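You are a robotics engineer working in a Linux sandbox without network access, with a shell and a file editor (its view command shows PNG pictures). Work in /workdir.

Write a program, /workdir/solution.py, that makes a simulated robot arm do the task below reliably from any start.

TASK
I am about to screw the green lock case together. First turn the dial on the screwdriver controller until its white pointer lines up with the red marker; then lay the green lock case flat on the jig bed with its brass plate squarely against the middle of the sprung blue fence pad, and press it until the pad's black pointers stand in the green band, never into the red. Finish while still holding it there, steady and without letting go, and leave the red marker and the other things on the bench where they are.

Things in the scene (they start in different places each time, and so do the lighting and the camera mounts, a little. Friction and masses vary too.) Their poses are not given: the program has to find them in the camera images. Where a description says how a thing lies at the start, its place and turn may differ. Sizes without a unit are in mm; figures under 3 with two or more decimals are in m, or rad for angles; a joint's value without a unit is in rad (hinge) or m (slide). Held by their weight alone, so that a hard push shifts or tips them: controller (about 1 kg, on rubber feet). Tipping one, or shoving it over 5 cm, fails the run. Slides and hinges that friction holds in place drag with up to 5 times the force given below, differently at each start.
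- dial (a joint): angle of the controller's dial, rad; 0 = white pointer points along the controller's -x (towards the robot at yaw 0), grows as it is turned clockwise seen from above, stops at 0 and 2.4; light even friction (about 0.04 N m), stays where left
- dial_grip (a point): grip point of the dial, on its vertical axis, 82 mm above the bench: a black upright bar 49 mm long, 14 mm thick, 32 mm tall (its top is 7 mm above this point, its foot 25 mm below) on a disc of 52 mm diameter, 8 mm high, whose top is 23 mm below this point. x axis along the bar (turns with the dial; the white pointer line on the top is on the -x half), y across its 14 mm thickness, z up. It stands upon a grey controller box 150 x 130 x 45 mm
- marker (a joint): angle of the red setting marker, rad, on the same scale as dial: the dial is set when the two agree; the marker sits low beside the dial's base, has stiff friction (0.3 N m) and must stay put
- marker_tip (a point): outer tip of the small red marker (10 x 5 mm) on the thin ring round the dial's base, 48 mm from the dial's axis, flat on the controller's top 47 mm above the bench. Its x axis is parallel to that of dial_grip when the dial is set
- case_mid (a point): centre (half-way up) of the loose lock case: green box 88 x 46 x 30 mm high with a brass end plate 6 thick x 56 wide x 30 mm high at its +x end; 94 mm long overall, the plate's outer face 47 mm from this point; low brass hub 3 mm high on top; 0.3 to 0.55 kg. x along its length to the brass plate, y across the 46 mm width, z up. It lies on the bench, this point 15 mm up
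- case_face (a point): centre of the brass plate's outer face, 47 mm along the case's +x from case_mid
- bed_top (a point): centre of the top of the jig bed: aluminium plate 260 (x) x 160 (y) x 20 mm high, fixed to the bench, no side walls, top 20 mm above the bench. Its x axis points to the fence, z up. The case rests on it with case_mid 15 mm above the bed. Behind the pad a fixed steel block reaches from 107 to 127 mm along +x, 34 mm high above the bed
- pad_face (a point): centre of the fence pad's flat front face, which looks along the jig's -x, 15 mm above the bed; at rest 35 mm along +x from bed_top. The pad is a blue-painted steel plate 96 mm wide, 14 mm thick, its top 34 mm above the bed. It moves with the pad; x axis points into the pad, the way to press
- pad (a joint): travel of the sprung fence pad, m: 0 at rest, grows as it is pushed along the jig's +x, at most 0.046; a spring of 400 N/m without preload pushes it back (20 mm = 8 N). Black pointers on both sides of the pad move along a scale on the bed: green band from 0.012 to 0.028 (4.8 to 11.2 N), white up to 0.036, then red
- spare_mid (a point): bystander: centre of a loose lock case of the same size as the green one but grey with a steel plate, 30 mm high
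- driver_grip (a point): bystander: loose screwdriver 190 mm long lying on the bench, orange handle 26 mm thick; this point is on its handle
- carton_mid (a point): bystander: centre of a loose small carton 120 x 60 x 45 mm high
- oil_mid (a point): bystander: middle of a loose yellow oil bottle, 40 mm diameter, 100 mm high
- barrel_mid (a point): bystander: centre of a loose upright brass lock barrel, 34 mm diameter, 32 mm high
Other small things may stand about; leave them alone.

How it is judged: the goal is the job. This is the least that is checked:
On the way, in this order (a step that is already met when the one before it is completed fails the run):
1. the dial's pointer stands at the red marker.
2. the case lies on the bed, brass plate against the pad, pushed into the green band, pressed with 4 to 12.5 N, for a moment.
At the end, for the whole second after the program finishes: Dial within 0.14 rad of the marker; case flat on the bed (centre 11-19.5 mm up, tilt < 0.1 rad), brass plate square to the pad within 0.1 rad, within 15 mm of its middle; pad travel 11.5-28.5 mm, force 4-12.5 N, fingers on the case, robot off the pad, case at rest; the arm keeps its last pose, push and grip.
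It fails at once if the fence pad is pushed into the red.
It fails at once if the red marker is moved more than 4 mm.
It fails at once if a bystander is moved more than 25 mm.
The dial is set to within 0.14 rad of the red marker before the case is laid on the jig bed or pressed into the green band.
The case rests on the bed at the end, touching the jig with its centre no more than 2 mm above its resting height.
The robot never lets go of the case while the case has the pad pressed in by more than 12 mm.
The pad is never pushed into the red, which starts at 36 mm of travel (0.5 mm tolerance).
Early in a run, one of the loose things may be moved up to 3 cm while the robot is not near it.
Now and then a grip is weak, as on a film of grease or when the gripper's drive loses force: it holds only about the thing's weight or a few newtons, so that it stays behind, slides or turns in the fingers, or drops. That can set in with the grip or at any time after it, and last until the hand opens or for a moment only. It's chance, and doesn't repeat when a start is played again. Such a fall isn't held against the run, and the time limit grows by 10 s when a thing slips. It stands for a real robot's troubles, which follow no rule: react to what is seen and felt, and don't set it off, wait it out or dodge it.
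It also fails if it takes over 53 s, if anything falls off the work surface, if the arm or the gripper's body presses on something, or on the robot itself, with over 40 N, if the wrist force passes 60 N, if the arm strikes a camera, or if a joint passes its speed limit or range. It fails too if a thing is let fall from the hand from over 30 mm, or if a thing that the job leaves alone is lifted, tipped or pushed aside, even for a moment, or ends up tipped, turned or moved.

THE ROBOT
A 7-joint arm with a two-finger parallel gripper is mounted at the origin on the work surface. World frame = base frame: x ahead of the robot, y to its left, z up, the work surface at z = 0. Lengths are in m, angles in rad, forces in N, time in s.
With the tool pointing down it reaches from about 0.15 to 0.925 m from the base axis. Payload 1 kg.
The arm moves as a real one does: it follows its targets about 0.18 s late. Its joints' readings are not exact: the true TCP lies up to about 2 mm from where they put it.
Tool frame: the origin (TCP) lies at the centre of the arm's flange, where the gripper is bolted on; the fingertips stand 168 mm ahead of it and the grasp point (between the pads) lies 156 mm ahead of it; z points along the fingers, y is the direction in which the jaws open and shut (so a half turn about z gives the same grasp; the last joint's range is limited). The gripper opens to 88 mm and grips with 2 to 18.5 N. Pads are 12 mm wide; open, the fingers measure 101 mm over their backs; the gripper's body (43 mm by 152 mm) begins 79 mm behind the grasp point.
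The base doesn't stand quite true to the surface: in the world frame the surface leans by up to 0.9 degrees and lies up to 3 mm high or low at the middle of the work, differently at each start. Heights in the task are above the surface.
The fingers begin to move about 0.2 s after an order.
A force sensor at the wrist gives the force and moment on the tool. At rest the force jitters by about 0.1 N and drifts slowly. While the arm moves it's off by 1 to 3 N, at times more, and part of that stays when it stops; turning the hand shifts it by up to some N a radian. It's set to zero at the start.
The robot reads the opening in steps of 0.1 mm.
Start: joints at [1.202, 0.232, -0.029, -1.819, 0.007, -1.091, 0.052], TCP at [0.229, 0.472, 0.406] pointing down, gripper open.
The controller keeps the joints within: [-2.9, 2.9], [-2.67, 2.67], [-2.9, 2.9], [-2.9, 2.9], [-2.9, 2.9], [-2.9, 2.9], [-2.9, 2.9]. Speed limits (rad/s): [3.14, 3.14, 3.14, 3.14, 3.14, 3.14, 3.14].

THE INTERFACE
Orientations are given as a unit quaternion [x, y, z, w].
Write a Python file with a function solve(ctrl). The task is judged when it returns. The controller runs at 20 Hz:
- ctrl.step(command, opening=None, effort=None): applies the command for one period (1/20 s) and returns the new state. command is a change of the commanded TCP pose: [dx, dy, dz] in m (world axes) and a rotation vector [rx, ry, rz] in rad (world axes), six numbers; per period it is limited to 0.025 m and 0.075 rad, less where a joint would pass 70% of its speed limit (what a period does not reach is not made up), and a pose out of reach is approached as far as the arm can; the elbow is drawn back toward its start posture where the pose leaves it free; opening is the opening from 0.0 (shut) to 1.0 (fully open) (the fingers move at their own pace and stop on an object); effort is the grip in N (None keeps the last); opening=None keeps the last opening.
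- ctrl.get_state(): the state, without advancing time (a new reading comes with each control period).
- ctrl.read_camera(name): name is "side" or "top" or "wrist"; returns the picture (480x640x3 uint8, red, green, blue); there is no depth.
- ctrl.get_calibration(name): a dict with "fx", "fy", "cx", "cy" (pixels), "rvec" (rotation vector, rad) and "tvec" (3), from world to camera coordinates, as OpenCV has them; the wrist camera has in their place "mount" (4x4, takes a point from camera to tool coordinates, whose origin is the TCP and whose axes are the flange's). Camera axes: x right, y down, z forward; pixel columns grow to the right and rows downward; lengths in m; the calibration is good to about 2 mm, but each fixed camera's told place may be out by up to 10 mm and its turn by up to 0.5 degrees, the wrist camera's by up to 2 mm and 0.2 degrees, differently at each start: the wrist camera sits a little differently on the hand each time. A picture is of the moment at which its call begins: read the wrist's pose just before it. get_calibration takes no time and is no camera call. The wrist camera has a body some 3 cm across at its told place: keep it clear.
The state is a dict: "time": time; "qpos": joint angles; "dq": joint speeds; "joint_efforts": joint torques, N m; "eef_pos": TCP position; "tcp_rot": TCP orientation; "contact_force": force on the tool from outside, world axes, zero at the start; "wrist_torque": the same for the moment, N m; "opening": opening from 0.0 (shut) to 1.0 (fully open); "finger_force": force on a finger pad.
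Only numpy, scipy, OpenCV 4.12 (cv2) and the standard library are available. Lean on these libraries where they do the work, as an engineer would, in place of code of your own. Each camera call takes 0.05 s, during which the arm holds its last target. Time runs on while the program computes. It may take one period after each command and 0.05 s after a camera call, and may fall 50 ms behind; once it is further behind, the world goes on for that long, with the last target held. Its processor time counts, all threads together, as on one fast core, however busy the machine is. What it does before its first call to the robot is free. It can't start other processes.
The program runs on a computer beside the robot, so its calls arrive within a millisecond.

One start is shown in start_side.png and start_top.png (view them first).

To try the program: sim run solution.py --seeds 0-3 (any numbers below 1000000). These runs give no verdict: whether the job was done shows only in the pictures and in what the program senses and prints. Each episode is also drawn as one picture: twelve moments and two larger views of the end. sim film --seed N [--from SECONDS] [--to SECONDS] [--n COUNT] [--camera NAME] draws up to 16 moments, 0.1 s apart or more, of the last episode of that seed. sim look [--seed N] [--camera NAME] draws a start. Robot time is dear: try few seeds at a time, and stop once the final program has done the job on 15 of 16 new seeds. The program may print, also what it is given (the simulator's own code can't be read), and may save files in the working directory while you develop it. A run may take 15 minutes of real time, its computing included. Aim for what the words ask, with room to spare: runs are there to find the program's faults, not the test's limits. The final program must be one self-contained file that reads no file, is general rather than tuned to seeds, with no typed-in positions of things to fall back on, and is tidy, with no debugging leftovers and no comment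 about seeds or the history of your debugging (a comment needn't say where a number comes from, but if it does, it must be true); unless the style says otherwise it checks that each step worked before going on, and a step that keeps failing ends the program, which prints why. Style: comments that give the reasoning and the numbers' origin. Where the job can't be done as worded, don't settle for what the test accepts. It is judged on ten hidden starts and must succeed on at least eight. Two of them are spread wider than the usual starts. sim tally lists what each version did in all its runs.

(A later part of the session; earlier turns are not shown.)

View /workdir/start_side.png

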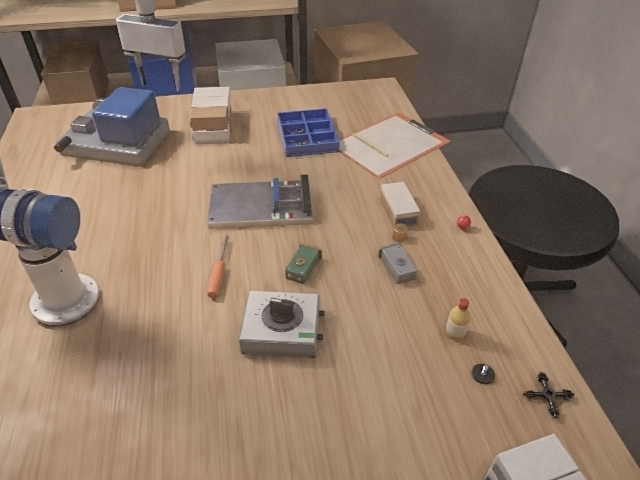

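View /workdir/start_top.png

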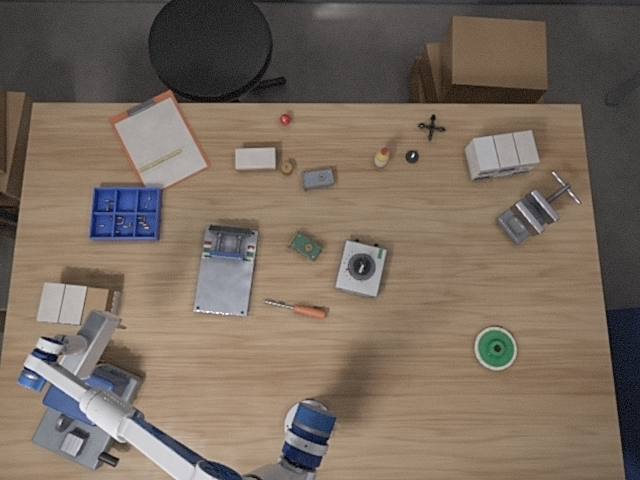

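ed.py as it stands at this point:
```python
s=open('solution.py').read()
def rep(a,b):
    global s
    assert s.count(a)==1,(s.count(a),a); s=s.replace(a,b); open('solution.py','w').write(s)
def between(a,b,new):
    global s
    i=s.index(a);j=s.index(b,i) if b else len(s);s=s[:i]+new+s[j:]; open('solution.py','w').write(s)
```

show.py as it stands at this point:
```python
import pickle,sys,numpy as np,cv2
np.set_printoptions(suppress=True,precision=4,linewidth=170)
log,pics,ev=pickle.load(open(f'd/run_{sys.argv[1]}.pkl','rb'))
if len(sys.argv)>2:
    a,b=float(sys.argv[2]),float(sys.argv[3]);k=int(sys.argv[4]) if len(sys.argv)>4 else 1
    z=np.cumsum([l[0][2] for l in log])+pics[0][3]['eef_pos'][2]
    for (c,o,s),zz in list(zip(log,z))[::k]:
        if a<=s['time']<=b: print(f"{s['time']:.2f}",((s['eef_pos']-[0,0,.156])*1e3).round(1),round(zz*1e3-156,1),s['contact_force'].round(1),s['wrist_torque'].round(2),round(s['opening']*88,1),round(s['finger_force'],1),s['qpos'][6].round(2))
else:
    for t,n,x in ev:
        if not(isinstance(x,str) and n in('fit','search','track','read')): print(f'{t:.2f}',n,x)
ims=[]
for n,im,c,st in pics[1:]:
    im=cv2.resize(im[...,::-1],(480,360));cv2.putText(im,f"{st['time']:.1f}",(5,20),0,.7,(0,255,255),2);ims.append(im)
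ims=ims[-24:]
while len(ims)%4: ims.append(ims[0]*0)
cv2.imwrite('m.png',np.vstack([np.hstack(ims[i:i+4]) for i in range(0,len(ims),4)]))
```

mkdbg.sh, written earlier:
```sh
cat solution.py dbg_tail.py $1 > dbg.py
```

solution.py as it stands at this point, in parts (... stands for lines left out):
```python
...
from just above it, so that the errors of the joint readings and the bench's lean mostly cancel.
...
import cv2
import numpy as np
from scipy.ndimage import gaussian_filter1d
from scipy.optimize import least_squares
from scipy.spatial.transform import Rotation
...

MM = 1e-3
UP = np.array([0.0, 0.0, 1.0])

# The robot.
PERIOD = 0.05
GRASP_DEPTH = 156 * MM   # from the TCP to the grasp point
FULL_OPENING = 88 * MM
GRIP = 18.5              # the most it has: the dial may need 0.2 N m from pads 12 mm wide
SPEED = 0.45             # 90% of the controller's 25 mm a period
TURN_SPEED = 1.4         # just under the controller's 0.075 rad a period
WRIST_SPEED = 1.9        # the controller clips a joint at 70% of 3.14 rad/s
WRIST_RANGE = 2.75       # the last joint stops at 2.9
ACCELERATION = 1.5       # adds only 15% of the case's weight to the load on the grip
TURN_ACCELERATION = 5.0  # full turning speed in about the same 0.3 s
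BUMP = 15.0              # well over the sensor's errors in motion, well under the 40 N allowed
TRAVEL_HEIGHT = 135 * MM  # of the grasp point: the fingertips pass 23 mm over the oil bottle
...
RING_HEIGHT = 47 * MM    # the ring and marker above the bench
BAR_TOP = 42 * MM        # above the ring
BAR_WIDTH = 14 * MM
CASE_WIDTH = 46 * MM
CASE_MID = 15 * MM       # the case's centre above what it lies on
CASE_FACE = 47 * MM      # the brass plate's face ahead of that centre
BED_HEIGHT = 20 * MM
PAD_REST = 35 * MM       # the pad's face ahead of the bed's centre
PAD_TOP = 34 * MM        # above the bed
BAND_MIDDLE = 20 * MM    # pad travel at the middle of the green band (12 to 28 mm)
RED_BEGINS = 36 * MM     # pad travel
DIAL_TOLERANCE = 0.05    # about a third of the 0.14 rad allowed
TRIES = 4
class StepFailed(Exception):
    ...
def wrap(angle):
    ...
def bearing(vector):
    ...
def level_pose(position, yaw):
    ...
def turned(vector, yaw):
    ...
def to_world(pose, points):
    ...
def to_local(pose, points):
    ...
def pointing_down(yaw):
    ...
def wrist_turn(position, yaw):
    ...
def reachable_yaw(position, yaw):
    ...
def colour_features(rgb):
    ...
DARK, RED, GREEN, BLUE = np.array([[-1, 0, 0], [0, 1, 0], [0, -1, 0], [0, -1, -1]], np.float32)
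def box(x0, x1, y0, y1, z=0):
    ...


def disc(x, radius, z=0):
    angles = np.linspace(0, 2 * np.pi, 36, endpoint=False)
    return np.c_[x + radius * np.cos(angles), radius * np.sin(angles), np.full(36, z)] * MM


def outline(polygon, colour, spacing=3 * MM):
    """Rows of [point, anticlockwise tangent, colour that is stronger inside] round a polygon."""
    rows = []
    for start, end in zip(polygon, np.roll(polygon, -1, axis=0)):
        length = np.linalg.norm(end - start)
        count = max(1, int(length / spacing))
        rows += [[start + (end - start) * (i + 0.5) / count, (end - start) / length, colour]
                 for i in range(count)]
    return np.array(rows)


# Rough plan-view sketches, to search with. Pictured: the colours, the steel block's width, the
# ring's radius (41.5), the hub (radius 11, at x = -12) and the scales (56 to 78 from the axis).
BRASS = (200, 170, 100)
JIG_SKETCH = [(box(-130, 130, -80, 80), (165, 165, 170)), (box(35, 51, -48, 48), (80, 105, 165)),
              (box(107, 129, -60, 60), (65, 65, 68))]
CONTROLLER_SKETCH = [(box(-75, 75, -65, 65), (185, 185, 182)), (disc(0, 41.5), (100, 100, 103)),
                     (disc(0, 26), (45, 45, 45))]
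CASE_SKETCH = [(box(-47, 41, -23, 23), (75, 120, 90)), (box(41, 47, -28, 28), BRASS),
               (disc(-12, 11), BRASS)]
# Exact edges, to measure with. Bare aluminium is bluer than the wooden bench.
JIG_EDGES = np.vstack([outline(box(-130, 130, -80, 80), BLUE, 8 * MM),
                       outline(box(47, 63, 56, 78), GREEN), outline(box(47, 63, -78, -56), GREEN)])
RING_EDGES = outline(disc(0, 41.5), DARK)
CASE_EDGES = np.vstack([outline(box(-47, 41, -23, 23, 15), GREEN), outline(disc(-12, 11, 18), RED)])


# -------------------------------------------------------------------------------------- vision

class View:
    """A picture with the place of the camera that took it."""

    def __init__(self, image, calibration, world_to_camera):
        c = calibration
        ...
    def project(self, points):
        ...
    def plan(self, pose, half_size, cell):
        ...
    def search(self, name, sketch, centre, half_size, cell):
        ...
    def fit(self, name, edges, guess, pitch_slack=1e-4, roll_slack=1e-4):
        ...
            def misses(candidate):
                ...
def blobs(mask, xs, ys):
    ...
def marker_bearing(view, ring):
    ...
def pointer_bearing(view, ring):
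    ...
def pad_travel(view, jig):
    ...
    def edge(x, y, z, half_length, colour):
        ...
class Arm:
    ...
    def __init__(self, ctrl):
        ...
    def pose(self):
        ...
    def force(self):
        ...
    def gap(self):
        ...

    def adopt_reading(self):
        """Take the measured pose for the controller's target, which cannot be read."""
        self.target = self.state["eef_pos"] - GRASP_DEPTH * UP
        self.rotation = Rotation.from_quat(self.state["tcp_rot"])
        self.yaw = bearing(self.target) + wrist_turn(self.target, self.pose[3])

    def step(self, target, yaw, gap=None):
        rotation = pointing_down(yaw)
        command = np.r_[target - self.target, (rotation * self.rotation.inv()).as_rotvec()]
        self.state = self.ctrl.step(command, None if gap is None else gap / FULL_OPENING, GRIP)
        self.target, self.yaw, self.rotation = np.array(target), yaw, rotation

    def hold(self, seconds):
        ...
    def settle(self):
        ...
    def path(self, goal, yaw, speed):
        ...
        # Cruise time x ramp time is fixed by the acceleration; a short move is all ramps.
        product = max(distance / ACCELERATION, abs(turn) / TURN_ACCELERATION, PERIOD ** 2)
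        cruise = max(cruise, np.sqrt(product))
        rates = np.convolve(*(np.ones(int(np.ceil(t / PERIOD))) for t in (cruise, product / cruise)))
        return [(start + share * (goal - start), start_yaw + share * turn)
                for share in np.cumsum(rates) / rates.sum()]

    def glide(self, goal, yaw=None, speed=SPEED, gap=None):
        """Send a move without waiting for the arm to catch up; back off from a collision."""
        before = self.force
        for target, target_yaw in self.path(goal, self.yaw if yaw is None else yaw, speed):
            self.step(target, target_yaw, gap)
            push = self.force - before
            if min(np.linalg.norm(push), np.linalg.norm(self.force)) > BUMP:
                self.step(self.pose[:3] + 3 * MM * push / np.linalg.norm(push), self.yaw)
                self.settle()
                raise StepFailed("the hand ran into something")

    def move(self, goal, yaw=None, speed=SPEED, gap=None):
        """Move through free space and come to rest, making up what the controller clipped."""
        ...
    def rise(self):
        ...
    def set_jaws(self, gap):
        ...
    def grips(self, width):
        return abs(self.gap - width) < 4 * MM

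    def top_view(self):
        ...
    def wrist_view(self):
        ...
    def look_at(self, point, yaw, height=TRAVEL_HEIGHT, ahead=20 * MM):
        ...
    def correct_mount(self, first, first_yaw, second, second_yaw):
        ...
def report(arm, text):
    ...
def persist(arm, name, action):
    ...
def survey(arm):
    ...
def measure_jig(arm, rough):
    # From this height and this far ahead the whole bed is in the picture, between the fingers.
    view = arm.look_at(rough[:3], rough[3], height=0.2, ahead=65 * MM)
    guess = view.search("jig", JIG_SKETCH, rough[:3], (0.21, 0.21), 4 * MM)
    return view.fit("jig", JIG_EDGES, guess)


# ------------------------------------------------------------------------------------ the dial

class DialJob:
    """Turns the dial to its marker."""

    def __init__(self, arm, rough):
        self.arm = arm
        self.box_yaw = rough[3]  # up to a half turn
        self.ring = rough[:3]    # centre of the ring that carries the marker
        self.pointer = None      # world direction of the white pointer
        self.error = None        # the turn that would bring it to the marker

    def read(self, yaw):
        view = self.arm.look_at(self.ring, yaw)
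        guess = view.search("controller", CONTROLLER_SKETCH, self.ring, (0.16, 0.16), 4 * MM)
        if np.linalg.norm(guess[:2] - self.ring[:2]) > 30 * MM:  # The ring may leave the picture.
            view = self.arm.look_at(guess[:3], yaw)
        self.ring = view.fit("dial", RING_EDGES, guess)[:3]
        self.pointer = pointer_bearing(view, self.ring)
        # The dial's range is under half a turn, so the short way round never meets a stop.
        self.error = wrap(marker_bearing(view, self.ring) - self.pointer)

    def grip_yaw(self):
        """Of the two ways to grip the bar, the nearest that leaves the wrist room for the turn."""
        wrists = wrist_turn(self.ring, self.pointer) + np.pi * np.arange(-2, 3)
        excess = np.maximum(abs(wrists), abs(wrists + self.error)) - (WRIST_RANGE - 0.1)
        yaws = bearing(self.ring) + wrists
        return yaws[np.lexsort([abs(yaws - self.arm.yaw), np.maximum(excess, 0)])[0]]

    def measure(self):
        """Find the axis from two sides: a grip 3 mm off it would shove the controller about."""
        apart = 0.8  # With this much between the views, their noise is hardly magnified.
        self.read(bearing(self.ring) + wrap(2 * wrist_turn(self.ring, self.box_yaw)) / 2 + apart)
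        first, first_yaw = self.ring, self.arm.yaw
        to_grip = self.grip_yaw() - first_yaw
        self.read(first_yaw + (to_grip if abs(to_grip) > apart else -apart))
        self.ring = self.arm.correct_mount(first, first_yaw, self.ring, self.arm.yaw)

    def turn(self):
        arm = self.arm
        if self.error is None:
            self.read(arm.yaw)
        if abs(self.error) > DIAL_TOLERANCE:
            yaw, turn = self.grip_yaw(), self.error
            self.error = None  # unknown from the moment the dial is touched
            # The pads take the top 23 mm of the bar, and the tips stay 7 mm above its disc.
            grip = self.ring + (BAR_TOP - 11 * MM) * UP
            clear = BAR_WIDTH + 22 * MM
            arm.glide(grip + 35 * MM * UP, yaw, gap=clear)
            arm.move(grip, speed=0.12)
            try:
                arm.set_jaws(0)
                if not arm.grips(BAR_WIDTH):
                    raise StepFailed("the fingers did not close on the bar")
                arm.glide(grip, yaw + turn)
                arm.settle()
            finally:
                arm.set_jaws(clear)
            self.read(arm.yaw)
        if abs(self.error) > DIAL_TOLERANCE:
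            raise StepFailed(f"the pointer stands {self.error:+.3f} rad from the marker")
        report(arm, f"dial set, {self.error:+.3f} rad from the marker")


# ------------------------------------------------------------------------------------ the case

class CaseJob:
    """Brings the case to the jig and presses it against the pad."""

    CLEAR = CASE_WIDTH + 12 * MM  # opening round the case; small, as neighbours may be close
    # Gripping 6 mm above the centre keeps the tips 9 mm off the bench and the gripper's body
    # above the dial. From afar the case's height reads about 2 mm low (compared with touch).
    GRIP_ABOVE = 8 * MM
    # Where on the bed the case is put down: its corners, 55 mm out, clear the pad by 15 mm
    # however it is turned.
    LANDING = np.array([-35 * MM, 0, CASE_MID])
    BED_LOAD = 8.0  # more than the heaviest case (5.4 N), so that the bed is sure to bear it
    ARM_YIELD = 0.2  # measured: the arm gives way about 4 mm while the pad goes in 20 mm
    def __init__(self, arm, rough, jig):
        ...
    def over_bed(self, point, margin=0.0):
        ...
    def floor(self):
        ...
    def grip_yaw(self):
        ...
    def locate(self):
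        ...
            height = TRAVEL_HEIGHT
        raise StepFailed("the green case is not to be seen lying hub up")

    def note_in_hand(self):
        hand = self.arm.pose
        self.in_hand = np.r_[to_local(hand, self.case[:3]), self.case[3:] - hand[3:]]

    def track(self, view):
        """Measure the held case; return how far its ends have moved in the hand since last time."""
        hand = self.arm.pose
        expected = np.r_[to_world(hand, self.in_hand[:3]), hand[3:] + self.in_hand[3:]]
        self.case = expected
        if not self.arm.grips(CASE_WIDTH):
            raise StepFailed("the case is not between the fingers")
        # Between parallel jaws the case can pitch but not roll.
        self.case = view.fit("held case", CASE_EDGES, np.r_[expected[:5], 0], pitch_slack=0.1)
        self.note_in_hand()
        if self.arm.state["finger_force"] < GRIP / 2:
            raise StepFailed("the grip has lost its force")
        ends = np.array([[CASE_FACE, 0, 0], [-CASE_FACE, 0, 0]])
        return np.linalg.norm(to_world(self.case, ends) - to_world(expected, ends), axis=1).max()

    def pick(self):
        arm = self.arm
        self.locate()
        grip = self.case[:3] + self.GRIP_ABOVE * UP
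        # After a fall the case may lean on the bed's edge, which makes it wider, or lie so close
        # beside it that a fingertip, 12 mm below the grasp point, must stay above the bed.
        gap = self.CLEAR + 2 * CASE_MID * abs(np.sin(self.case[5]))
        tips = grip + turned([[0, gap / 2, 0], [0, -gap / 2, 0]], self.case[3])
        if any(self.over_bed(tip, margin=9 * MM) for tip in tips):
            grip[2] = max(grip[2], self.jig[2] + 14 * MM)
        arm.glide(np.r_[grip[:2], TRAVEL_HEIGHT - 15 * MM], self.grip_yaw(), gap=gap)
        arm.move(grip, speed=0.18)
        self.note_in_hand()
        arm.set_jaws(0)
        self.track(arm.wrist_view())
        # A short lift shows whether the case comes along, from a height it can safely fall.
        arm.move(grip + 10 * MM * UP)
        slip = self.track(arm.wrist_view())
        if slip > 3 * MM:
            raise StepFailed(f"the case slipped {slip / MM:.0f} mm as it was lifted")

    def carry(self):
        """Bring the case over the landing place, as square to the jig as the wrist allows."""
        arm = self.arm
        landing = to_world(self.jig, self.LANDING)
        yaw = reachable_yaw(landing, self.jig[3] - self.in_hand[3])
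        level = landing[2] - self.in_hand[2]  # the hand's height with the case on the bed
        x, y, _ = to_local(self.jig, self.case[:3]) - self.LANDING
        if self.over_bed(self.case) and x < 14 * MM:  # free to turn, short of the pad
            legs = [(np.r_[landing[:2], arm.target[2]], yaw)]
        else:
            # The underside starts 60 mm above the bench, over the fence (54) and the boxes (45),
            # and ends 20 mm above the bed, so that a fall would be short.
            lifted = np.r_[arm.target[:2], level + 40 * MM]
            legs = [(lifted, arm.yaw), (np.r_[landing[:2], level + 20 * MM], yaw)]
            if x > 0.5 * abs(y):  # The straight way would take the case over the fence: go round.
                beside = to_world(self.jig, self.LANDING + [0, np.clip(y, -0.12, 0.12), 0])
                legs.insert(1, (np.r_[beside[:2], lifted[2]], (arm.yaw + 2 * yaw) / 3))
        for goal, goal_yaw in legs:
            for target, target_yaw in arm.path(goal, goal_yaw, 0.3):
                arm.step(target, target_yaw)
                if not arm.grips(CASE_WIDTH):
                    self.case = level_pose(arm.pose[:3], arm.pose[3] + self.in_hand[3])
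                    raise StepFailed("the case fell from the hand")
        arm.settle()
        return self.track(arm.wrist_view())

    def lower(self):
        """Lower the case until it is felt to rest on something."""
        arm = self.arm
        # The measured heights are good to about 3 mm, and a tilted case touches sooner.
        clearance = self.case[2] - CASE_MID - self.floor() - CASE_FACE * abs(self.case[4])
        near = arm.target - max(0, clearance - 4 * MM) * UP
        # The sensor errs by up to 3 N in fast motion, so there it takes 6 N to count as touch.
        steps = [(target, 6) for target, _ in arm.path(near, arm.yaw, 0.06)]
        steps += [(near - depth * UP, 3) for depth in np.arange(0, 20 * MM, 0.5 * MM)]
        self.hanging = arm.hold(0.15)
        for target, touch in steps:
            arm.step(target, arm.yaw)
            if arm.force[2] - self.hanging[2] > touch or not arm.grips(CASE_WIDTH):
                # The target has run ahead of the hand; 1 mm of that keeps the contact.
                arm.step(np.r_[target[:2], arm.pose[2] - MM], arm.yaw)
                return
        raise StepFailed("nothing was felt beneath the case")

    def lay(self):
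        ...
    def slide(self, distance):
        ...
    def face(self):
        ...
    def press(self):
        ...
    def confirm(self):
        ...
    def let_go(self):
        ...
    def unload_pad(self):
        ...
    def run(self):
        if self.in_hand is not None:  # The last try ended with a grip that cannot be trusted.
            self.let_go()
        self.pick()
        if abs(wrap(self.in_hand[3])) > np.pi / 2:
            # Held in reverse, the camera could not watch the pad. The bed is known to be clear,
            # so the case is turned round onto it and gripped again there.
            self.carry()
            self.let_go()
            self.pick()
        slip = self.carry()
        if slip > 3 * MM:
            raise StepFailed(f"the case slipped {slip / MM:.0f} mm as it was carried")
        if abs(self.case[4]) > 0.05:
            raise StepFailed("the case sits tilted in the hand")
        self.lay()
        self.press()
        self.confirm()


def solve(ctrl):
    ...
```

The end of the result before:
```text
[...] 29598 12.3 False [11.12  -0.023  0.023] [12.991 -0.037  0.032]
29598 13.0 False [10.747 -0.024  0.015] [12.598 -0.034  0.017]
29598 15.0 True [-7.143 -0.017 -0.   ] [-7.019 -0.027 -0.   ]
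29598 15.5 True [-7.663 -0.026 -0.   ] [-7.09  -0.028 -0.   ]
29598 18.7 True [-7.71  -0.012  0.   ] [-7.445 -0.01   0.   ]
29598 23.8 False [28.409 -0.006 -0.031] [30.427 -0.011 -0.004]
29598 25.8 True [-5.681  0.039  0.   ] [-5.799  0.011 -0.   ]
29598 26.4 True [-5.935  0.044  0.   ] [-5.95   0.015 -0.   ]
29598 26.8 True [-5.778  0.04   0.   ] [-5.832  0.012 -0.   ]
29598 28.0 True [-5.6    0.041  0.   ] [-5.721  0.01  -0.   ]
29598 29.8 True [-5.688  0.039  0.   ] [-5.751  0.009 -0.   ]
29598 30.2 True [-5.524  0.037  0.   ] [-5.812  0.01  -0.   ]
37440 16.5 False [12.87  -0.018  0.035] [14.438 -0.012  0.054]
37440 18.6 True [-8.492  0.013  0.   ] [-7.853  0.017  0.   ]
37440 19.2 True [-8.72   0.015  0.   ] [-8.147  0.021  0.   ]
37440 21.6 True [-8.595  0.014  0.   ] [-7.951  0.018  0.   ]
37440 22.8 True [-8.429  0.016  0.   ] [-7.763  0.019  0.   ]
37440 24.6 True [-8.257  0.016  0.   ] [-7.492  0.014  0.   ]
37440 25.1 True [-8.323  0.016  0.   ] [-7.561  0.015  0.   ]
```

```bash
cd /workdir; python3 - <<'E'
from ed import *
between("def disc(","def outline",'''def disc(x, y, radius, z=0, sides=36):
    angles = np.linspace(0, 2 * np.pi, sides, endpoint=False)
    corner = radius / np.cos(np.pi / sides)  # puts the middle of each side on the circle
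    return np.c_[x + corner * np.cos(angles), y + corner * np.sin(angles), np.full(sides, z)] * MM


''')
between("# Rough plan-view","# -------------------------------------------------------------------------------------- vision",'''# Rough plan-view sketches, to search with. Pictured, here and below: the colours, the steel
# block's width, the scales' distance from the jig's axis, the ring, the hub and the screws.
BRASS = (200, 170, 100)
JIG_SKETCH = [(box(-130, 130, -80, 80), (165, 165, 170)), (box(35, 49, -48, 48), (80, 105, 165)),
              (box(107, 127, -60, 60), (65, 65, 68))]
CONTROLLER_SKETCH = [(box(-75, 75, -65, 65), (185, 185, 182)), (disc(0, 0, 41.4), (100, 100, 103)),
                     (disc(0, 0, 26), (45, 45, 45))]
CASE_SKETCH = [(box(-47, 41, -23, 23), (75, 120, 90)), (box(41, 47, -28, 28), BRASS),
               (disc(-12.5, 0, 11), BRASS)]

# Exact edges, to measure with. Bare aluminium is bluer than the wooden bench; the case's paint
# is greener and darker than the bench, the bed, its hub and its screws.
PAINT = GREEN + DARK / 2
JIG_EDGES = np.vstack([outline(box(-130, 130, -80, 80), BLUE, 8 * MM),
                       outline(box(47, 63, 56, 78), GREEN), outline(box(47, 63, -78, -56), GREEN)])
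RING_EDGES = outline(disc(0, 0, 41.4), DARK)
CASE_EDGES = np.vstack([outline(box(-47, 41, -23, 23, 15), PAINT),
                        outline(disc(-12.5, 0, 11, 18, sides=24), -PAINT)]
                       + [outline(disc(x, y, 3, 15.5, sides=8), -PAINT)
                          for x in (-38.5, 32) for y in (-16, 16)])
# The shiny fingers mirror the paint, which blurs the sides of a held case from x = -30 to 14.
HELD_CASE_EDGES = np.array([row for row in CASE_EDGES
                            if abs(row[0, 1]) < 22 * MM or not -30 * MM < row[0, 0] < 14 * MM])


''')
# dial: keep the controller planted
rep('''                arm.glide(grip, yaw + turn)
''','''                # Leaning on the dial by 2 mm, under 10 N, keeps the controller's feet planted;
                # otherwise a stiff dial twists the whole box.
                arm.glide(grip - 2 * MM * UP)
                arm.hold(0.1)
                arm.glide(arm.target, yaw + turn)
''')
# guarded carry
rep('''gap=None):
        """Send a move without waiting for the arm to catch up; back off from a collision."""''','''gap=None, holding=None):
        """Send a move without waiting for the arm to catch up.

        It backs off from a collision, and stops if a thing of the width `holding` is lost.
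        """''')
rep('''                raise StepFailed("the hand ran into something")
''','''                raise StepFailed("the hand ran into something")
            if holding and not self.grips(holding):
                raise StepFailed("the hand has lost what it held")
''')
rep("        return abs(self.gap - width) < 4 * MM","        \"\"\"Whether the jaws stand at this width; a thing that sits askew spreads them more.\"\"\"\n        return -3 * MM < self.gap - width < 8 * MM")
between("        x, y, _ = to_local(self.jig, self.case[:3]) - self.LANDING","    def lower(",'''        x, y, _ = to_local(self.jig, self.case[:3]) - self.LANDING
        short_of_pad = x < 12 * MM  # there the case is free to turn
        if self.over_bed(self.case) and short_of_pad:
            legs = [(np.r_[landing[:2], arm.target[2]], yaw)]
        else:
            # The underside starts 62 mm above the bench, over the fence (54) and the boxes (45),
            # and ends 20 mm above the bed, so that a fall would be short.
            lifted = np.r_[arm.target[:2], level + 42 * MM]
            legs = [(lifted, arm.yaw), (np.r_[landing[:2], level + 20 * MM], yaw)]
            if not short_of_pad:  # Stay high until abreast of the landing place, then go in.
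                abreast = to_world(self.jig, self.LANDING + [0, np.clip(y, -0.13, 0.13), 0])
                legs.insert(1, (np.r_[abreast[:2], lifted[2]], (arm.yaw + 2 * yaw) / 3))
        try:
            for goal, goal_yaw in legs:
                arm.glide(goal, goal_yaw, speed=0.3, holding=CASE_WIDTH)
                arm.hold(0.1)  # so that the lagging arm does not cut the corner
        finally:
            self.case = self.carried_pose()  # Should it have fallen, this is where to look.
        arm.settle()
        return self.track(arm.wrist_view())

''')
rep('''        hand = self.arm.pose
        expected = np.r_[to_world(hand, self.in_hand[:3]), hand[3:] + self.in_hand[3:]]
        self.case = expected
''','''        self.case = expected = self.carried_pose()
''')
rep("    def track(",'''    def carried_pose(self):
        """Where the case is now if it has not moved in the hand."""
        hand = self.arm.pose
        return np.r_[to_world(hand, self.in_hand[:3]), hand[3:] + self.in_hand[3:]]

    def track(''')
rep('''    # Gripping 6 mm above the centre keeps the tips 9 mm off the bench and the gripper's body
    # above the dial. From afar the case's height reads about 2 mm low (compared with touch).
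    GRIP_ABOVE = 8 * MM''','''    # Gripping 7 mm above the centre keeps the tips 10 mm off the bench, and the gripper's body
    # 101 mm up, higher than the dial.
    GRIP_ABOVE = 7 * MM''')
rep("ARM_YIELD = 0.2  # measured: the arm gives way about 4 mm","ARM_YIELD = 0.25  # measured: the arm gives way about 5 mm")
E
cat > inj.py <<'E'
# development only: weaken the grip in a chosen phase to exercise the recovery paths
_plan={11431:('carry',1.0),37440:('press',1.0),29598:('pick',None),27068:('carry',1.9),27122:('carry',1.25),1373:('turn',None)}
_st={'on':False,'done':False}
def _effort(s,o,e):
    ph,dt=_plan[int(abs(s.c.get_calibration('top')['tvec'][0])*1e6)]
    t0=[t for t,n,x in _ev if n==ph]
    if _st['on'] and o: _st.update(on=False,done=True)
    if not _st['done'] and t0 and (o==0 if dt is None else s.log[-1][2]['time']>t0[0]+dt): _st['on']=True
    return 2.0 if _st['on'] else e
E
sh mkdbg.sh inj.py; sim run dbg.py --seeds 24-27
```

```text
seed 24: ran (29.57 s, 0.92 s of it while the program computed)
  peaks (forces smoothed over 0.04 s; joint_speed as a share of its limit): {'wrist_N': 59.2, 'joint_speed': 0.51}
  printed:
     11.8 s  dial set, -0.008 rad from the marker
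     17.6 s  pressing the case: the hand has lost what it held
     28.2 s  holding the case: pad at 18.0 mm, push 9.0 N, 9.2 N on the bed, -1.3 mm off the middle, skew -0.001 rad, tilt 0.000 rad, creep 0.1 mm
    tag 11431
seed 25: ran (33.62 s, 1.07 s of it while the program computed)
  peaks (forces smoothed over 0.04 s; joint_speed as a share of its limit): {'wrist_N': 11.77, 'joint_speed': 0.56}
  printed:
     11.0 s  dial set, -0.011 rad from the marker
     21.8 s  pressing the case: the outline of the held case does not match the picture
     32.2 s  holding the case: pad at 18.6 mm, push 8.2 N, 9.1 N on the bed, -0.3 mm off the middle, skew +0.002 rad, tilt 0.018 rad, creep 0.0 mm
    tag 37440
seed 26: ran (36.23 s, 1.08 s of it while the program computed)
  peaks (forces smoothed over 0.04 s; joint_speed as a share of its limit): {'wrist_N': 15.48, 'joint_speed': 0.44}
  printed:
     10.5 s  dial set, +0.002 rad from the marker
     15.2 s  pressing the case: the grip has lost its force
     34.8 s  holding the case: pad at 18.9 mm, push 10.5 N, 14.6 N on the bed, +0.1 mm off the middle, skew +0.003 rad, tilt 0.012 rad, creep 0.1 mm
    tag 29598
seed 27: ran (31.21 s, 0.86 s of it while the program computed)
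  peaks (forces smoothed over 0.04 s; joint_speed as a share of its limit): {'wrist_N': 13.01, 'joint_speed': 0.57}
  printed:
     11.8 s  dial set, -0.007 rad from the marker
     19.9 s  pressing the case: the grip has lost its force
     29.8 s  holding the case: pad at 19.5 mm, push 10.2 N, 8.8 N on the bed, -2.5 mm off the middle, skew +0.000 rad, tilt 0.006 rad, creep 0.3 mm
    tag 27068
seed 24 drawn, picture: /workdir/pics/film_16_24.png
seed 25 drawn, picture: /workdir/pics/film_16_25.png
seed 26 drawn, picture: /workdir/pics/film_16_26.png
seed 27 drawn, picture: /workdir/pics/film_16_27.png
4 run
```

```bash
cd /workdir; python3 show.py 37440 | grep -E "read|mount"; python3 show.py 37440 7.6 9.8 3; python3 show.py 11431 | tail -42; python3 show.py 11431 17 23.5 2
```

View /workdir/m.png

```text
0.00 adopt_reading >
4.32 read [ 0.5765 -0.3256  0.0476 -3.0231 -1.2777]
5.77 read [ 0.5782 -0.323   0.0474 -3.0278 -1.2724]
5.77 correct_mount >
5.77 correct_mount [0.0014 0.0031 0.    ]
10.97 read [ 0.58   -0.3263  0.0474  1.9929 -0.0109]
7.62 [ 579.9 -326.1   78.1] 76.4 [-0.3  0.4  1.1] [-0.06  0.01  0.  ] 13.8 18.5 -0.62
7.77 [ 579.9 -326.1   78.1] 76.4 [-2.1  1.5  4.5] [0.18 0.33 0.06] 13.8 18.5 -0.62
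7.92 [ 579.7 -326.1   78.1] 76.4 [-2.2  0.3  2.9] [-0.    0.36  0.19] 13.8 18.6 -0.58
8.07 [ 579.4 -326.    78.1] 76.4 [-0.7  0.5  3.3] [-0.04  0.2   0.18] 13.8 18.6 -0.47
8.22 [ 579.4 -326.    78.1] 76.4 [-1.1  0.6  3.7] [-0.04  0.21  0.18] 13.8 18.6 -0.31
8.37 [ 579.5 -325.8   78.1] 76.4 [-0.7  1.1  3.2] [-0.03  0.25  0.19] 13.8 18.6 -0.14
8.52 [ 579.6 -325.7   78.1] 76.4 [-1.1  1.5  3.5] [-0.05  0.27  0.18] 13.8 18.6 0.04
8.67 [ 579.7 -325.6   78.1] 76.4 [-0.7  2.   4.2] [-0.04  0.28  0.18] 13.8 18.6 0.22
8.82 [ 579.8 -325.5   78.1] 76.4 [-1.   1.6  4.3] [-0.03  0.32  0.18] 13.8 18.6 0.38
8.97 [ 579.9 -325.4   78.1] 76.4 [-0.3  1.6  4.1] [0.   0.3  0.18] 13.8 18.6 0.48
9.12 [ 580.2 -325.4   78.1] 76.4 [-2.3  3.1  6.9] [0.3  0.61 0.18] 13.8 18.6 0.52
9.27 [ 580.4 -325.4   78. ] 76.4 [-2.2  3.1  6.9] [0.24 0.6  0.16] 13.8 18.6 0.54
9.42 [ 580.4 -325.4   78. ] 76.4 [-2.4  3.2  7. ] [0.25 0.59 0.18] 13.8 18.6 0.55
9.57 [ 580.3 -325.7   76.5] 76.4 [ 0.   0.4 -0.2] [-0.01  0.   -0.  ] 25.4 0.0 0.56
9.72 [ 579.9 -326.1   76.1] 76.4 [-0.   0.4  0.2] [-0.01  0.   -0.01] 35.6 0.0 0.57
6.87 turn >
8.02 set_jaws >
10.07 set_jaws >
11.77 search [0.5927 0.1994 0.0494 2.8798 0.     0.    ]
11.77 fit [0.5927 0.1995 0.0496 2.8669 0.     0.    ]
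11.77 read [ 0.5927  0.1995  0.0496  1.54   -0.0079]
11.77 pick >
12.97 search [ 0.4203  0.0849  0.0253 -1.5708  0.      0.    ]
12.97 fit [ 0.4201  0.086   0.0136 -1.4426  0.0125 -0.0309]
13.80 search [ 0.4201  0.086   0.0253 -1.5708  0.      0.    ]
13.80 fit [ 0.4202  0.0864  0.0133 -1.4416  0.008  -0.0174]
15.33 set_jaws >
15.73 fit [ 0.4198  0.0868  0.014  -1.4445  0.0233  0.    ]
15.73 track [ 0.0022 -0.0007 -0.0006 -0.0069 -0.003   0.0233  0.    ]
16.38 fit [ 0.4188  0.0866  0.023  -1.4453  0.0249  0.    ]
16.38 track [ 0.0003 -0.0008 -0.0006 -0.0071 -0.0037  0.0249  0.    ]
16.38 carry >
17.58 let_go >
17.58 set_jaws >
18.33 pick >
19.68 search [ 0.4231 -0.0575  0.0253 -0.7854  0.      0.    ]
19.68 fit [ 0.4224 -0.058   0.0128 -0.8832 -0.013  -0.041 ]
21.38 set_jaws >
21.77 fit [ 0.4214 -0.0576  0.012  -0.8735  0.0165  0.    ]
21.77 track [ 0.002  -0.0013 -0.0008 -0.0082  0.0099  0.0165  0.    ]
22.38 fit [ 0.4203 -0.0577  0.0213 -0.873   0.017   0.    ]
22.38 track [ 0.0001 -0.0012 -0.0008 -0.0082  0.0099  0.017   0.    ]
22.38 carry >
24.43 fit [ 0.4376 -0.3231  0.0511  0.0132  0.0137  0.    ]
24.43 track [ 0.0004 -0.0011 -0.0007 -0.008   0.0107  0.0137  0.    ]
24.43 carry 0.0004
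24.43 lay >
24.57 lower >
25.88 fit [ 0.4384 -0.3238  0.0294  0.0129  0.0006  0.    ]
25.88 track [ 0.0008 -0.0009 -0.0007 -0.0079  0.0122  0.0006  0.    ]
25.88 press >
25.88 slide >
27.73 fit [ 0.478  -0.3242  0.0298  0.0095 -0.0008  0.    ]
27.73 track [ 0.0002 -0.0011 -0.0007 -0.0078  0.0136 -0.0008  0.    ]
27.73 confirm >
28.18 fit [ 0.478  -0.3241  0.0298  0.0099 -0.0003  0.    ]
28.18 track [ 0.0001 -0.0011 -0.0007 -0.0078  0.0139 -0.0003  0.    ]
17.08 [420.9  81.4  78.9] 77.9 [ 1.8  1.1 -5.5] [ 0.1   0.   -0.07] 45.8 18.5 1.63
17.18 [422.2  67.8  79. ] 76.3 [ 2.   1.  -4.9] [ 0.14  0.   -0.05] 45.8 18.5 1.55
17.28 [423.4  45.2  77.9] 74.8 [ 1.5  1.  -5.4] [ 0.08 -0.01 -0.06] 45.8 18.5 1.43
17.38 [424.7  17.9  76.6] 73.2 [ 1.2  1.1 -6.4] [ 0.04 -0.01 -0.05] 45.8 18.5 1.28
17.48 [426.  -10.9  75.9] 71.6 [ 2.   0.8 -3.5] [ 0.04 -0.07 -0.06] 46.0 2.1 1.12
17.58 [426.4 -40.   74.4] 70.0 [ 1.7  0.4 -1.2] [ 0.01 -0.03 -0.05] 39.3 0.0 0.95
17.68 [428.1 -67.6  73.6] 70.0 [ 1.6 -0.3 -0.3] [-0.03 -0.02 -0.05] 7.3 0.0 0.81
17.78 [428.2 -82.8  72.8] 70.0 [1.5 0.7 0. ] [-0.04 -0.   -0.06] 0.9 0.0 0.73
17.88 [428.1 -88.   72.5] 70.0 [1.8 0.1 0.1] [ 0.   -0.02 -0.05] 12.5 0.0 0.7
17.98 [428.  -89.1  72. ] 70.0 [1.7 0.8 0.1] [ 0.01 -0.01 -0.04] 30.3 0.0 0.68
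18.08 [428.1 -89.   71.3] 70.0 [ 1.3  0.9 -0.1] [ 0.    0.   -0.05] 48.7 0.0 0.68
18.18 [428.1 -88.9  70.8] 70.0 [ 1.5  1.  -0.1] [ 0.01 -0.01 -0.05] 56.8 0.0 0.67
18.28 [428.1 -88.8  70.6] 70.0 [ 1.6  1.  -0.2] [ 0.02 -0.01 -0.05] 57.9 0.0 0.67
18.38 [428.1 -89.1  70.5] 72.6 [ 1.5  0.9 -0.3] [ 0.   -0.02 -0.05] 58.0 0.0 0.67
18.48 [427.9 -89.3  71.3] 85.6 [ 1.7  1.  -0.3] [ 0.01 -0.03 -0.06] 58.0 0.0 0.67
18.58 [427.7 -89.3  78.7] 109.0 [ 1.3  0.9 -0.3] [-0.01 -0.02 -0.06] 58.0 0.0 0.67
18.68 [428.  -89.3  95.2] 127.2 [ 1.2  1.5 -0.7] [ 0.01 -0.02 -0.04] 58.0 0.0 0.67
18.78 [428.5 -89.3 114. ] 135.0 [1.6 1.4 0.5] [ 0.   -0.02 -0.04] 58.0 0.0 0.67
18.88 [428.5 -88.9 127.2] 135.0 [1.8 0.5 0.3] [ 0.   -0.02 -0.05] 58.0 0.0 0.67
18.98 [426.2 -83.6 133. ] 135.0 [1.9 0.3 0.1] [-0.03 -0.03 -0.04] 58.0 0.0 0.7
19.08 [418.8 -67.9 134.9] 135.0 [ 1.5  0.9 -0.3] [-0.02 -0.02 -0.05] 69.6 0.0 0.77
19.18 [406.8 -44.7 135.5] 135.0 [1.9 1.4 0.9] [ 0.01  0.01 -0.07] 84.6 0.0 0.88
19.28 [396.5 -23.8 135.8] 135.0 [ 1.8  1.  -0.8] [ 0.04  0.02 -0.04] 87.5 0.0 0.97
19.38 [390.7 -12.4 136. ] 135.0 [ 1.2  1.2 -0.1] [ 0.03 -0.01 -0.05] 87.9 0.0 1.02
19.48 [388.6  -8.  135.9] 135.0 [1.6 1.2 0.2] [ 0.01 -0.01 -0.06] 88.1 0.0 1.05
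19.58 [387.9  -6.1 135.6] 135.0 [ 2.1  0.6 -0.2] [ 0.02 -0.02 -0.06] 88.1 0.0 1.05
19.68 [387.5  -5.4 135.4] 135.0 [1.9 0.6 0.1] [ 0.01 -0.01 -0.04] 88.1 0.0 1.06
19.93 [387.   -5.8 135.3] 133.2 [1.4 0.6 0.2] [ 0.01 -0.01 -0.04] 88.1 0.0 1.05
20.02 [388.4  -8.7 134.5] 129.0 [1.  0.6 0.2] [ 0.04  0.   -0.06] 88.1 0.0 1.03
20.12 [395.1 -18.  131.9] 123.6 [2.  1.1 0.6] [ 0.03  0.   -0.04] 76.5 0.0 0.98
20.23 [405.6 -32.7 127.8] 120.6 [1.1 1.2 1.2] [-0.   -0.02 -0.04] 62.2 0.0 0.91
20.32 [414.5 -45.9 123.8] 117.2 [2.  0.1 0.2] [-0.01 -0.02 -0.05] 59.6 0.0 0.86
20.43 [419.4 -53.4 119.9] 103.3 [1.4 0.3 0. ] [-0.01 -0.02 -0.06] 59.2 0.0 0.82
20.52 [422.1 -56.3 111.7] 86.6 [1.9 0.9 0.5] [ 0.01 -0.05 -0.07] 59.2 0.0 0.81
20.62 [423.  -57.5  97.9] 69.9 [ 0.7  0.5 -0.4] [ 0.01 -0.02 -0.04] 59.2 0.0 0.8
20.73 [422.9 -58.4  82. ] 53.2 [1.9 0.9 0.8] [ 0.   -0.01 -0.06] 59.2 0.0 0.8
20.82 [422.9 -58.9  65.6] 36.5 [ 2.1  0.7 -0.3] [ 0.01 -0.01 -0.05] 59.2 0.0 0.79
20.93 [423.  -58.9  49. ] 22.5 [ 1.7  0.7 -0.8] [ 0.   -0.01 -0.06] 59.2 0.0 0.79
21.02 [423.7 -58.8  35.5] 19.8 [-1.6  9.6 65.6] [ 0.23  2.32 -0.35] 59.2 32.6 0.79
21.12 [427.3 -58.   30. ] 19.8 [2.8 1.4 1.6] [-0.01 -0.19 -0.03] 59.2 0.4 0.79
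21.23 [422.7 -58.1  22.4] 19.8 [ 1.6  0.5 -0.4] [ 0.02 -0.02 -0.06] 59.2 0.1 0.78
21.32 [422.6 -58.2  20.8] 19.8 [ 1.7  0.9 -0.3] [ 0.01 -0.04 -0.04] 59.2 0.1 0.78
21.43 [422.7 -58.1  20.5] 19.8 [ 1.4  0.7 -0.1] [ 0.02 -0.05 -0.04] 59.2 0.1 0.78
21.52 [422.6 -58.1  20.4] 19.8 [ 1.8  0.6 -0. ] [-0.01 -0.06 -0.05] 59.2 0.1 0.78
21.62 [422.6 -58.1  20.3] 19.8 [ 1.5  0.7 -0.1] [ 0.01 -0.01 -0.05] 55.1 0.0 0.78
21.73 [422.6 -58.1  20.2] 19.8 [1.1 1.1 2. ] [ 0.14 -0.04 -0.04] 45.8 18.5 0.78
21.88 [422.6 -58.1  20.2] 22.3 [ 2.   1.6 -0.1] [ 0.22 -0.2  -0.04] 45.8 18.5 0.78
21.98 [421.6 -58.2  20.5] 29.8 [ 1.5  0.8 -5.6] [ 0.02 -0.01 -0.07] 45.8 18.5 0.78
22.07 [420.7 -58.3  24.1] 29.8 [ 2.   0.4 -5. ] [ 0.01 -0.04 -0.06] 45.8 18.5 0.78
22.18 [420.8 -58.2  27.3] 29.8 [ 1.6  1.3 -4.8] [ 0.02 -0.01 -0.07] 45.8 18.5 0.78
22.27 [421.5 -58.1  28.9] 29.8 [ 1.8  0.9 -5.1] [ 0.02 -0.02 -0.05] 45.8 18.5 0.78
22.38 [421.9 -58.1  29.5] 29.8 [ 1.5  0.9 -5.1] [ 0.02 -0.03 -0.05] 45.8 18.5 0.78
22.52 [422.1 -58.   30.2] 39.3 [ 1.6  1.  -5.7] [ 0.02 -0.03 -0.06] 45.8 18.5 0.78
22.62 [421.8 -58.   35.2] 61.5 [ 2.   1.4 -6.1] [ 0.03 -0.03 -0.06] 45.8 18.5 0.78
22.73 [421.9 -58.   49.3] 77.4 [ 1.9  1.4 -5.8] [ 0.02  0.01 -0.05] 45.8 18.5 0.78
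22.82 [422.6 -58.1  66.1] 80.5 [ 1.2  1.  -5. ] [ 0.02 -0.03 -0.06] 45.8 18.5 0.78
22.93 [422.9 -58.2  76.3] 80.2 [ 1.9  0.4 -4.3] [ 0.03 -0.03 -0.06] 45.8 18.5 0.79
23.02 [422.6 -60.   79.2] 78.7 [ 1.5  2.5 -4.5] [ 0.18 -0.02 -0.06] 45.8 18.5 0.77
23.12 [422.8 -71.4  79.8] 76.3 [ 2.   2.3 -4.2] [ 0.15 -0.01 -0.06] 45.8 18.5 0.71
23.23 [424.4 -92.7  78.8] 73.8 [ 2.1  2.1 -4.5] [ 0.08 -0.02 -0.04] 45.8 18.5 0.59
23.32 [ 426.3 -119.5   76.7] 71.4 [ 0.5  0.5 -5. ] [ 0.04 -0.02 -0.04] 45.8 18.5 0.45
23.43 [ 428.  -148.2   74.4] 68.9 [ 1.6  0.4 -5.6] [ 0.03 -0.01 -0.06] 45.8 18.5 0.31
```

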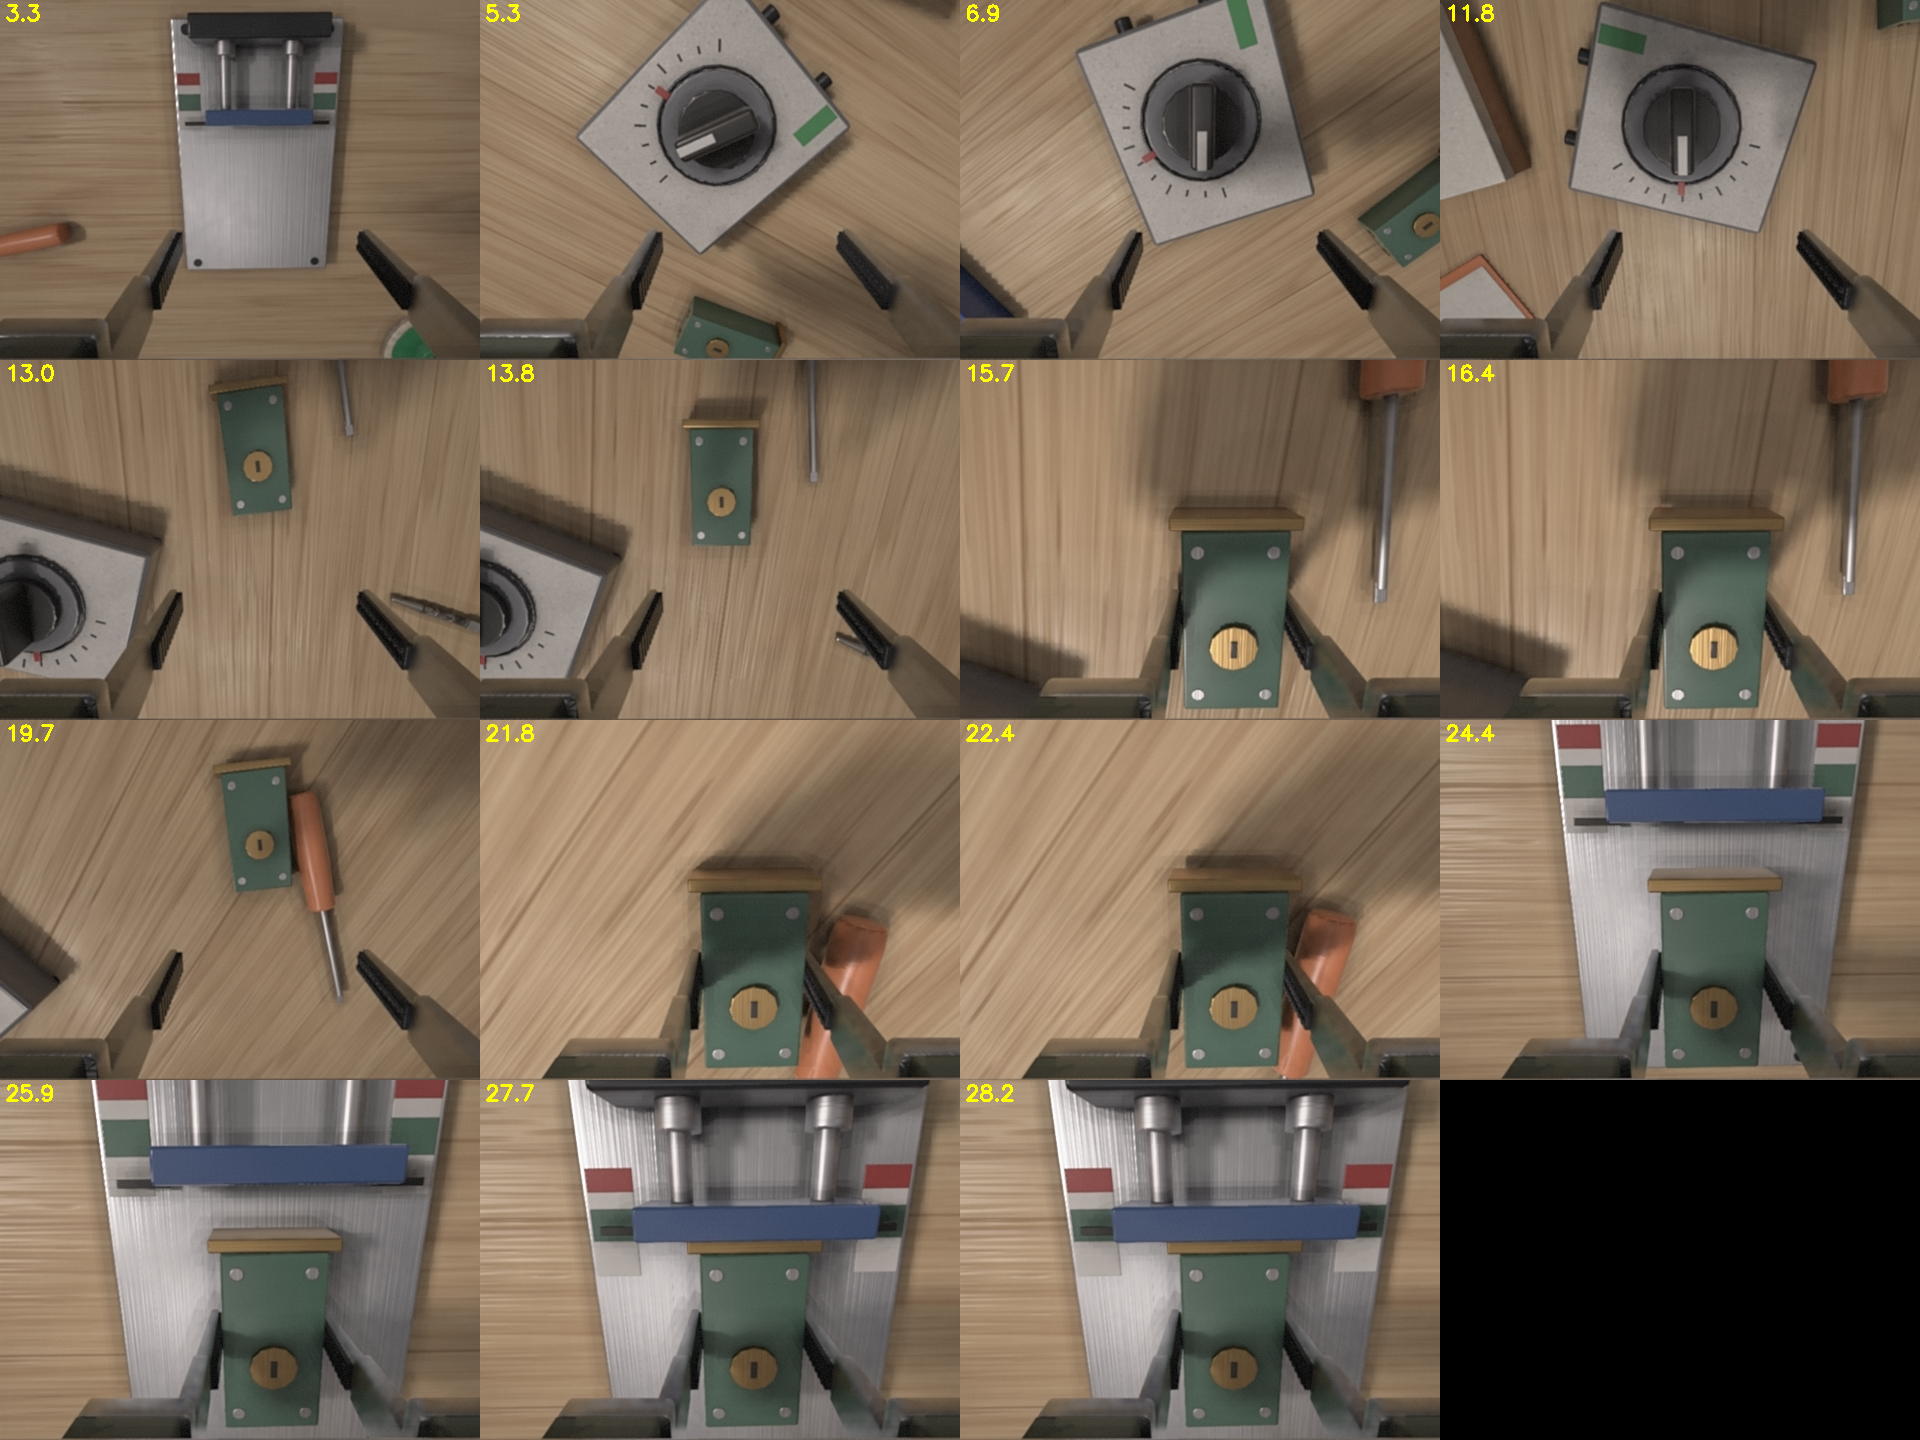

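```bash
cd /workdir; python3 - <<'E'
from ed import *
rep("    def rise(",'''    def feel_down(self, height, speed, free_force, touch):
        """Go down to a height, but stop where the force rises by `touch`; say if it did."""
        path = self.path(np.r_[self.target[:2], height], self.yaw, speed)
        for target, yaw in path + 4 * path[-1:]:  # 4 periods more for the arm's lag
            self.step(target, yaw)
            if self.force[2] - free_force[2] > touch:
                self.step(np.r_[target[:2], self.pose[2]], yaw)  # The target had run ahead.
                return True
        return False

    def rise(''')
between("    def pick(","        arm.set_jaws(0)\n        self.track",'''    def straddle(self):
        """Bring the open fingers down beside the case, feeling for anything in their way.

        After a fall the case may lie against a neighbour or the bed. Then a shallow grip will
        do, or else one nearer an end.
        """
        arm = self.arm
        gap = self.CLEAR + 2 * CASE_MID * abs(np.sin(self.case[5]))  # A leaning case is wider.
        tips_at_top = self.case[2] + CASE_MID + FINGERTIP
        for along in (0, -25 * MM, 25 * MM):
            spot = to_world(self.case, [along, 0, self.GRIP_ABOVE])
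            arm.glide(np.r_[spot[:2], tips_at_top + 70 * MM], self.grip_yaw(), gap=gap)
            arm.move(np.r_[spot[:2], tips_at_top + 18 * MM], speed=0.2)  # above the 45 mm boxes
            if arm.feel_down(spot[2], 0.035, arm.force, touch=4):
                arm.move(arm.target + MM * UP)
            if arm.target[2] < tips_at_top - 2 * MM:
                return
            arm.rise()
        raise StepFailed("there is no room for the fingers beside the case")

    def pick(self):
        arm = self.arm
        self.locate()
        self.straddle()
        self.note_in_hand()
''')
rep("        arm.move(grip + 10 * MM * UP)\n","        arm.move(arm.target + 10 * MM * UP)\n")
rep("FULL_OPENING = 88","FINGERTIP = 12 * MM      # beyond the grasp point\nFULL_OPENING = 88")
between("        near = arm.target - max(0","    def lay(",'''        near = arm.target[2] - max(0, clearance - 4 * MM)
        self.hanging = arm.hold(0.15)
        # The sensor errs by up to 3 N in fast motion, so there it takes 6 N to count as touch.
        touched = (arm.feel_down(near, 0.06, self.hanging, touch=6)
                   or arm.feel_down(near - 20 * MM, 0.01, self.hanging, touch=3))
        if not touched:
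            raise StepFailed("nothing was felt beneath the case")
        arm.step(arm.target - MM * UP, arm.yaw)  # keeps the contact

''')
between("        if abs(wrap(self.in_hand[3])) > np.pi / 2:","            self.carry()\n",'''        off_centre = np.linalg.norm(self.in_hand[:3] + self.GRIP_ABOVE * UP) > 7 * MM
        if off_centre or abs(wrap(self.in_hand[3])) > np.pi / 2:
            # A makeshift grip is not fit to press with, and in a reversed one the camera cannot
            # watch the pad. The bed is known to be clear, so the case is gripped again there.
''')
E
sed -i "s/^_plan=.*/_plan={11431:('carry',1.0),37440:('carry',1.6),29598:('carry',.4),27068:('carry',2.35),27122:('carry',1.0),1373:('turn',None)}/" inj.py
sh mkdbg.sh inj.py; sim run dbg.py --seeds 24-26 | grep -v drawn; sim run dbg.py --seeds 0-1
```

```text
seed 24: ran (43.7 s, 1.3 s of it while the program computed)
  peaks (forces smoothed over 0.04 s; joint_speed as a share of its limit): {'wrist_N': 12.47, 'joint_speed': 0.52}
  printed:
     11.9 s  dial set, -0.006 rad from the marker
     18.8 s  pressing the case: the hand has lost what it held
     30.5 s  pressing the case: the case is not seated (pad at 14.0 mm, push 5.1 N, 5.3 N on the bed, -1.3 mm off the middle, skew -0.002 rad, tilt 0.002 rad, creep 6.5 mm)
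     42.3 s  holding the case: pad at 17.8 mm, push 8.9 N, 9.1 N on the bed, -1.8 mm off the middle, skew -0.000 rad, tilt 0.000 rad, creep 0.0 mm
    tag 11431
seed 25: ran (31.22 s, 1.12 s of it while the program computed)
  peaks (forces smoothed over 0.04 s; joint_speed as a share of its limit): {'wrist_N': 13.3, 'joint_speed': 0.56}
  printed:
     11.1 s  dial set, -0.015 rad from the marker
     19.0 s  pressing the case: the hand has lost what it held
     29.8 s  holding the case: pad at 18.4 mm, push 8.8 N, 11.6 N on the bed, -0.2 mm off the middle, skew +0.002 rad, tilt 0.018 rad, creep 0.1 mm
    tag 37440
seed 26: ran (34.14 s, 1.04 s of it while the program computed)
  peaks (forces smoothed over 0.04 s; joint_speed as a share of its limit): {'wrist_N': 12.78, 'joint_speed': 0.45}
  printed:
     10.6 s  dial set, +0.000 rad from the marker
     17.8 s  pressing the case: the hand has lost what it held
     32.7 s  holding the case: pad at 18.6 mm, push 8.8 N, 9.3 N on the bed, +0.4 mm off the middle, skew +0.001 rad, tilt 0.009 rad, creep 0.1 mm
    tag 29598
3 run
seed 0: ran (29.55 s, 1.15 s of it while the program computed)
  peaks (forces smoothed over 0.04 s; joint_speed as a share of its limit): {'wrist_N': 13.54, 'joint_speed': 0.56}
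  printed:
     11.3 s  dial set, -0.008 rad from the marker
     17.7 s  pressing the case: the hand has lost what it held
     28.1 s  holding the case: pad at 19.6 mm, push 9.3 N, 10.7 N on the bed, +0.3 mm off the middle, skew -0.002 rad, tilt 0.013 rad, creep 0.1 mm
    tag 27122
seed 1: ran (30.25 s, 1.0 s of it while the program computed)
  peaks (forces smoothed over 0.04 s; joint_speed as a share of its limit): {'wrist_N': 15.9, 'joint_speed': 0.48}
  printed:
     11.8 s  setting the dial: the pointer stands -0.449 rad from the marker
     16.4 s  dial set, -0.010 rad from the marker
     28.9 s  holding the case: pad at 17.6 mm, push 8.6 N, 9.7 N on the bed, -1.2 mm off the middle, skew -0.001 rad, tilt 0.019 rad, creep 0.1 mm
    tag 1373
seed 0 drawn, picture: /workdir/pics/film_21_0.png
seed 1 drawn, picture: /workdir/pics/film_21_1.png
2 run
```

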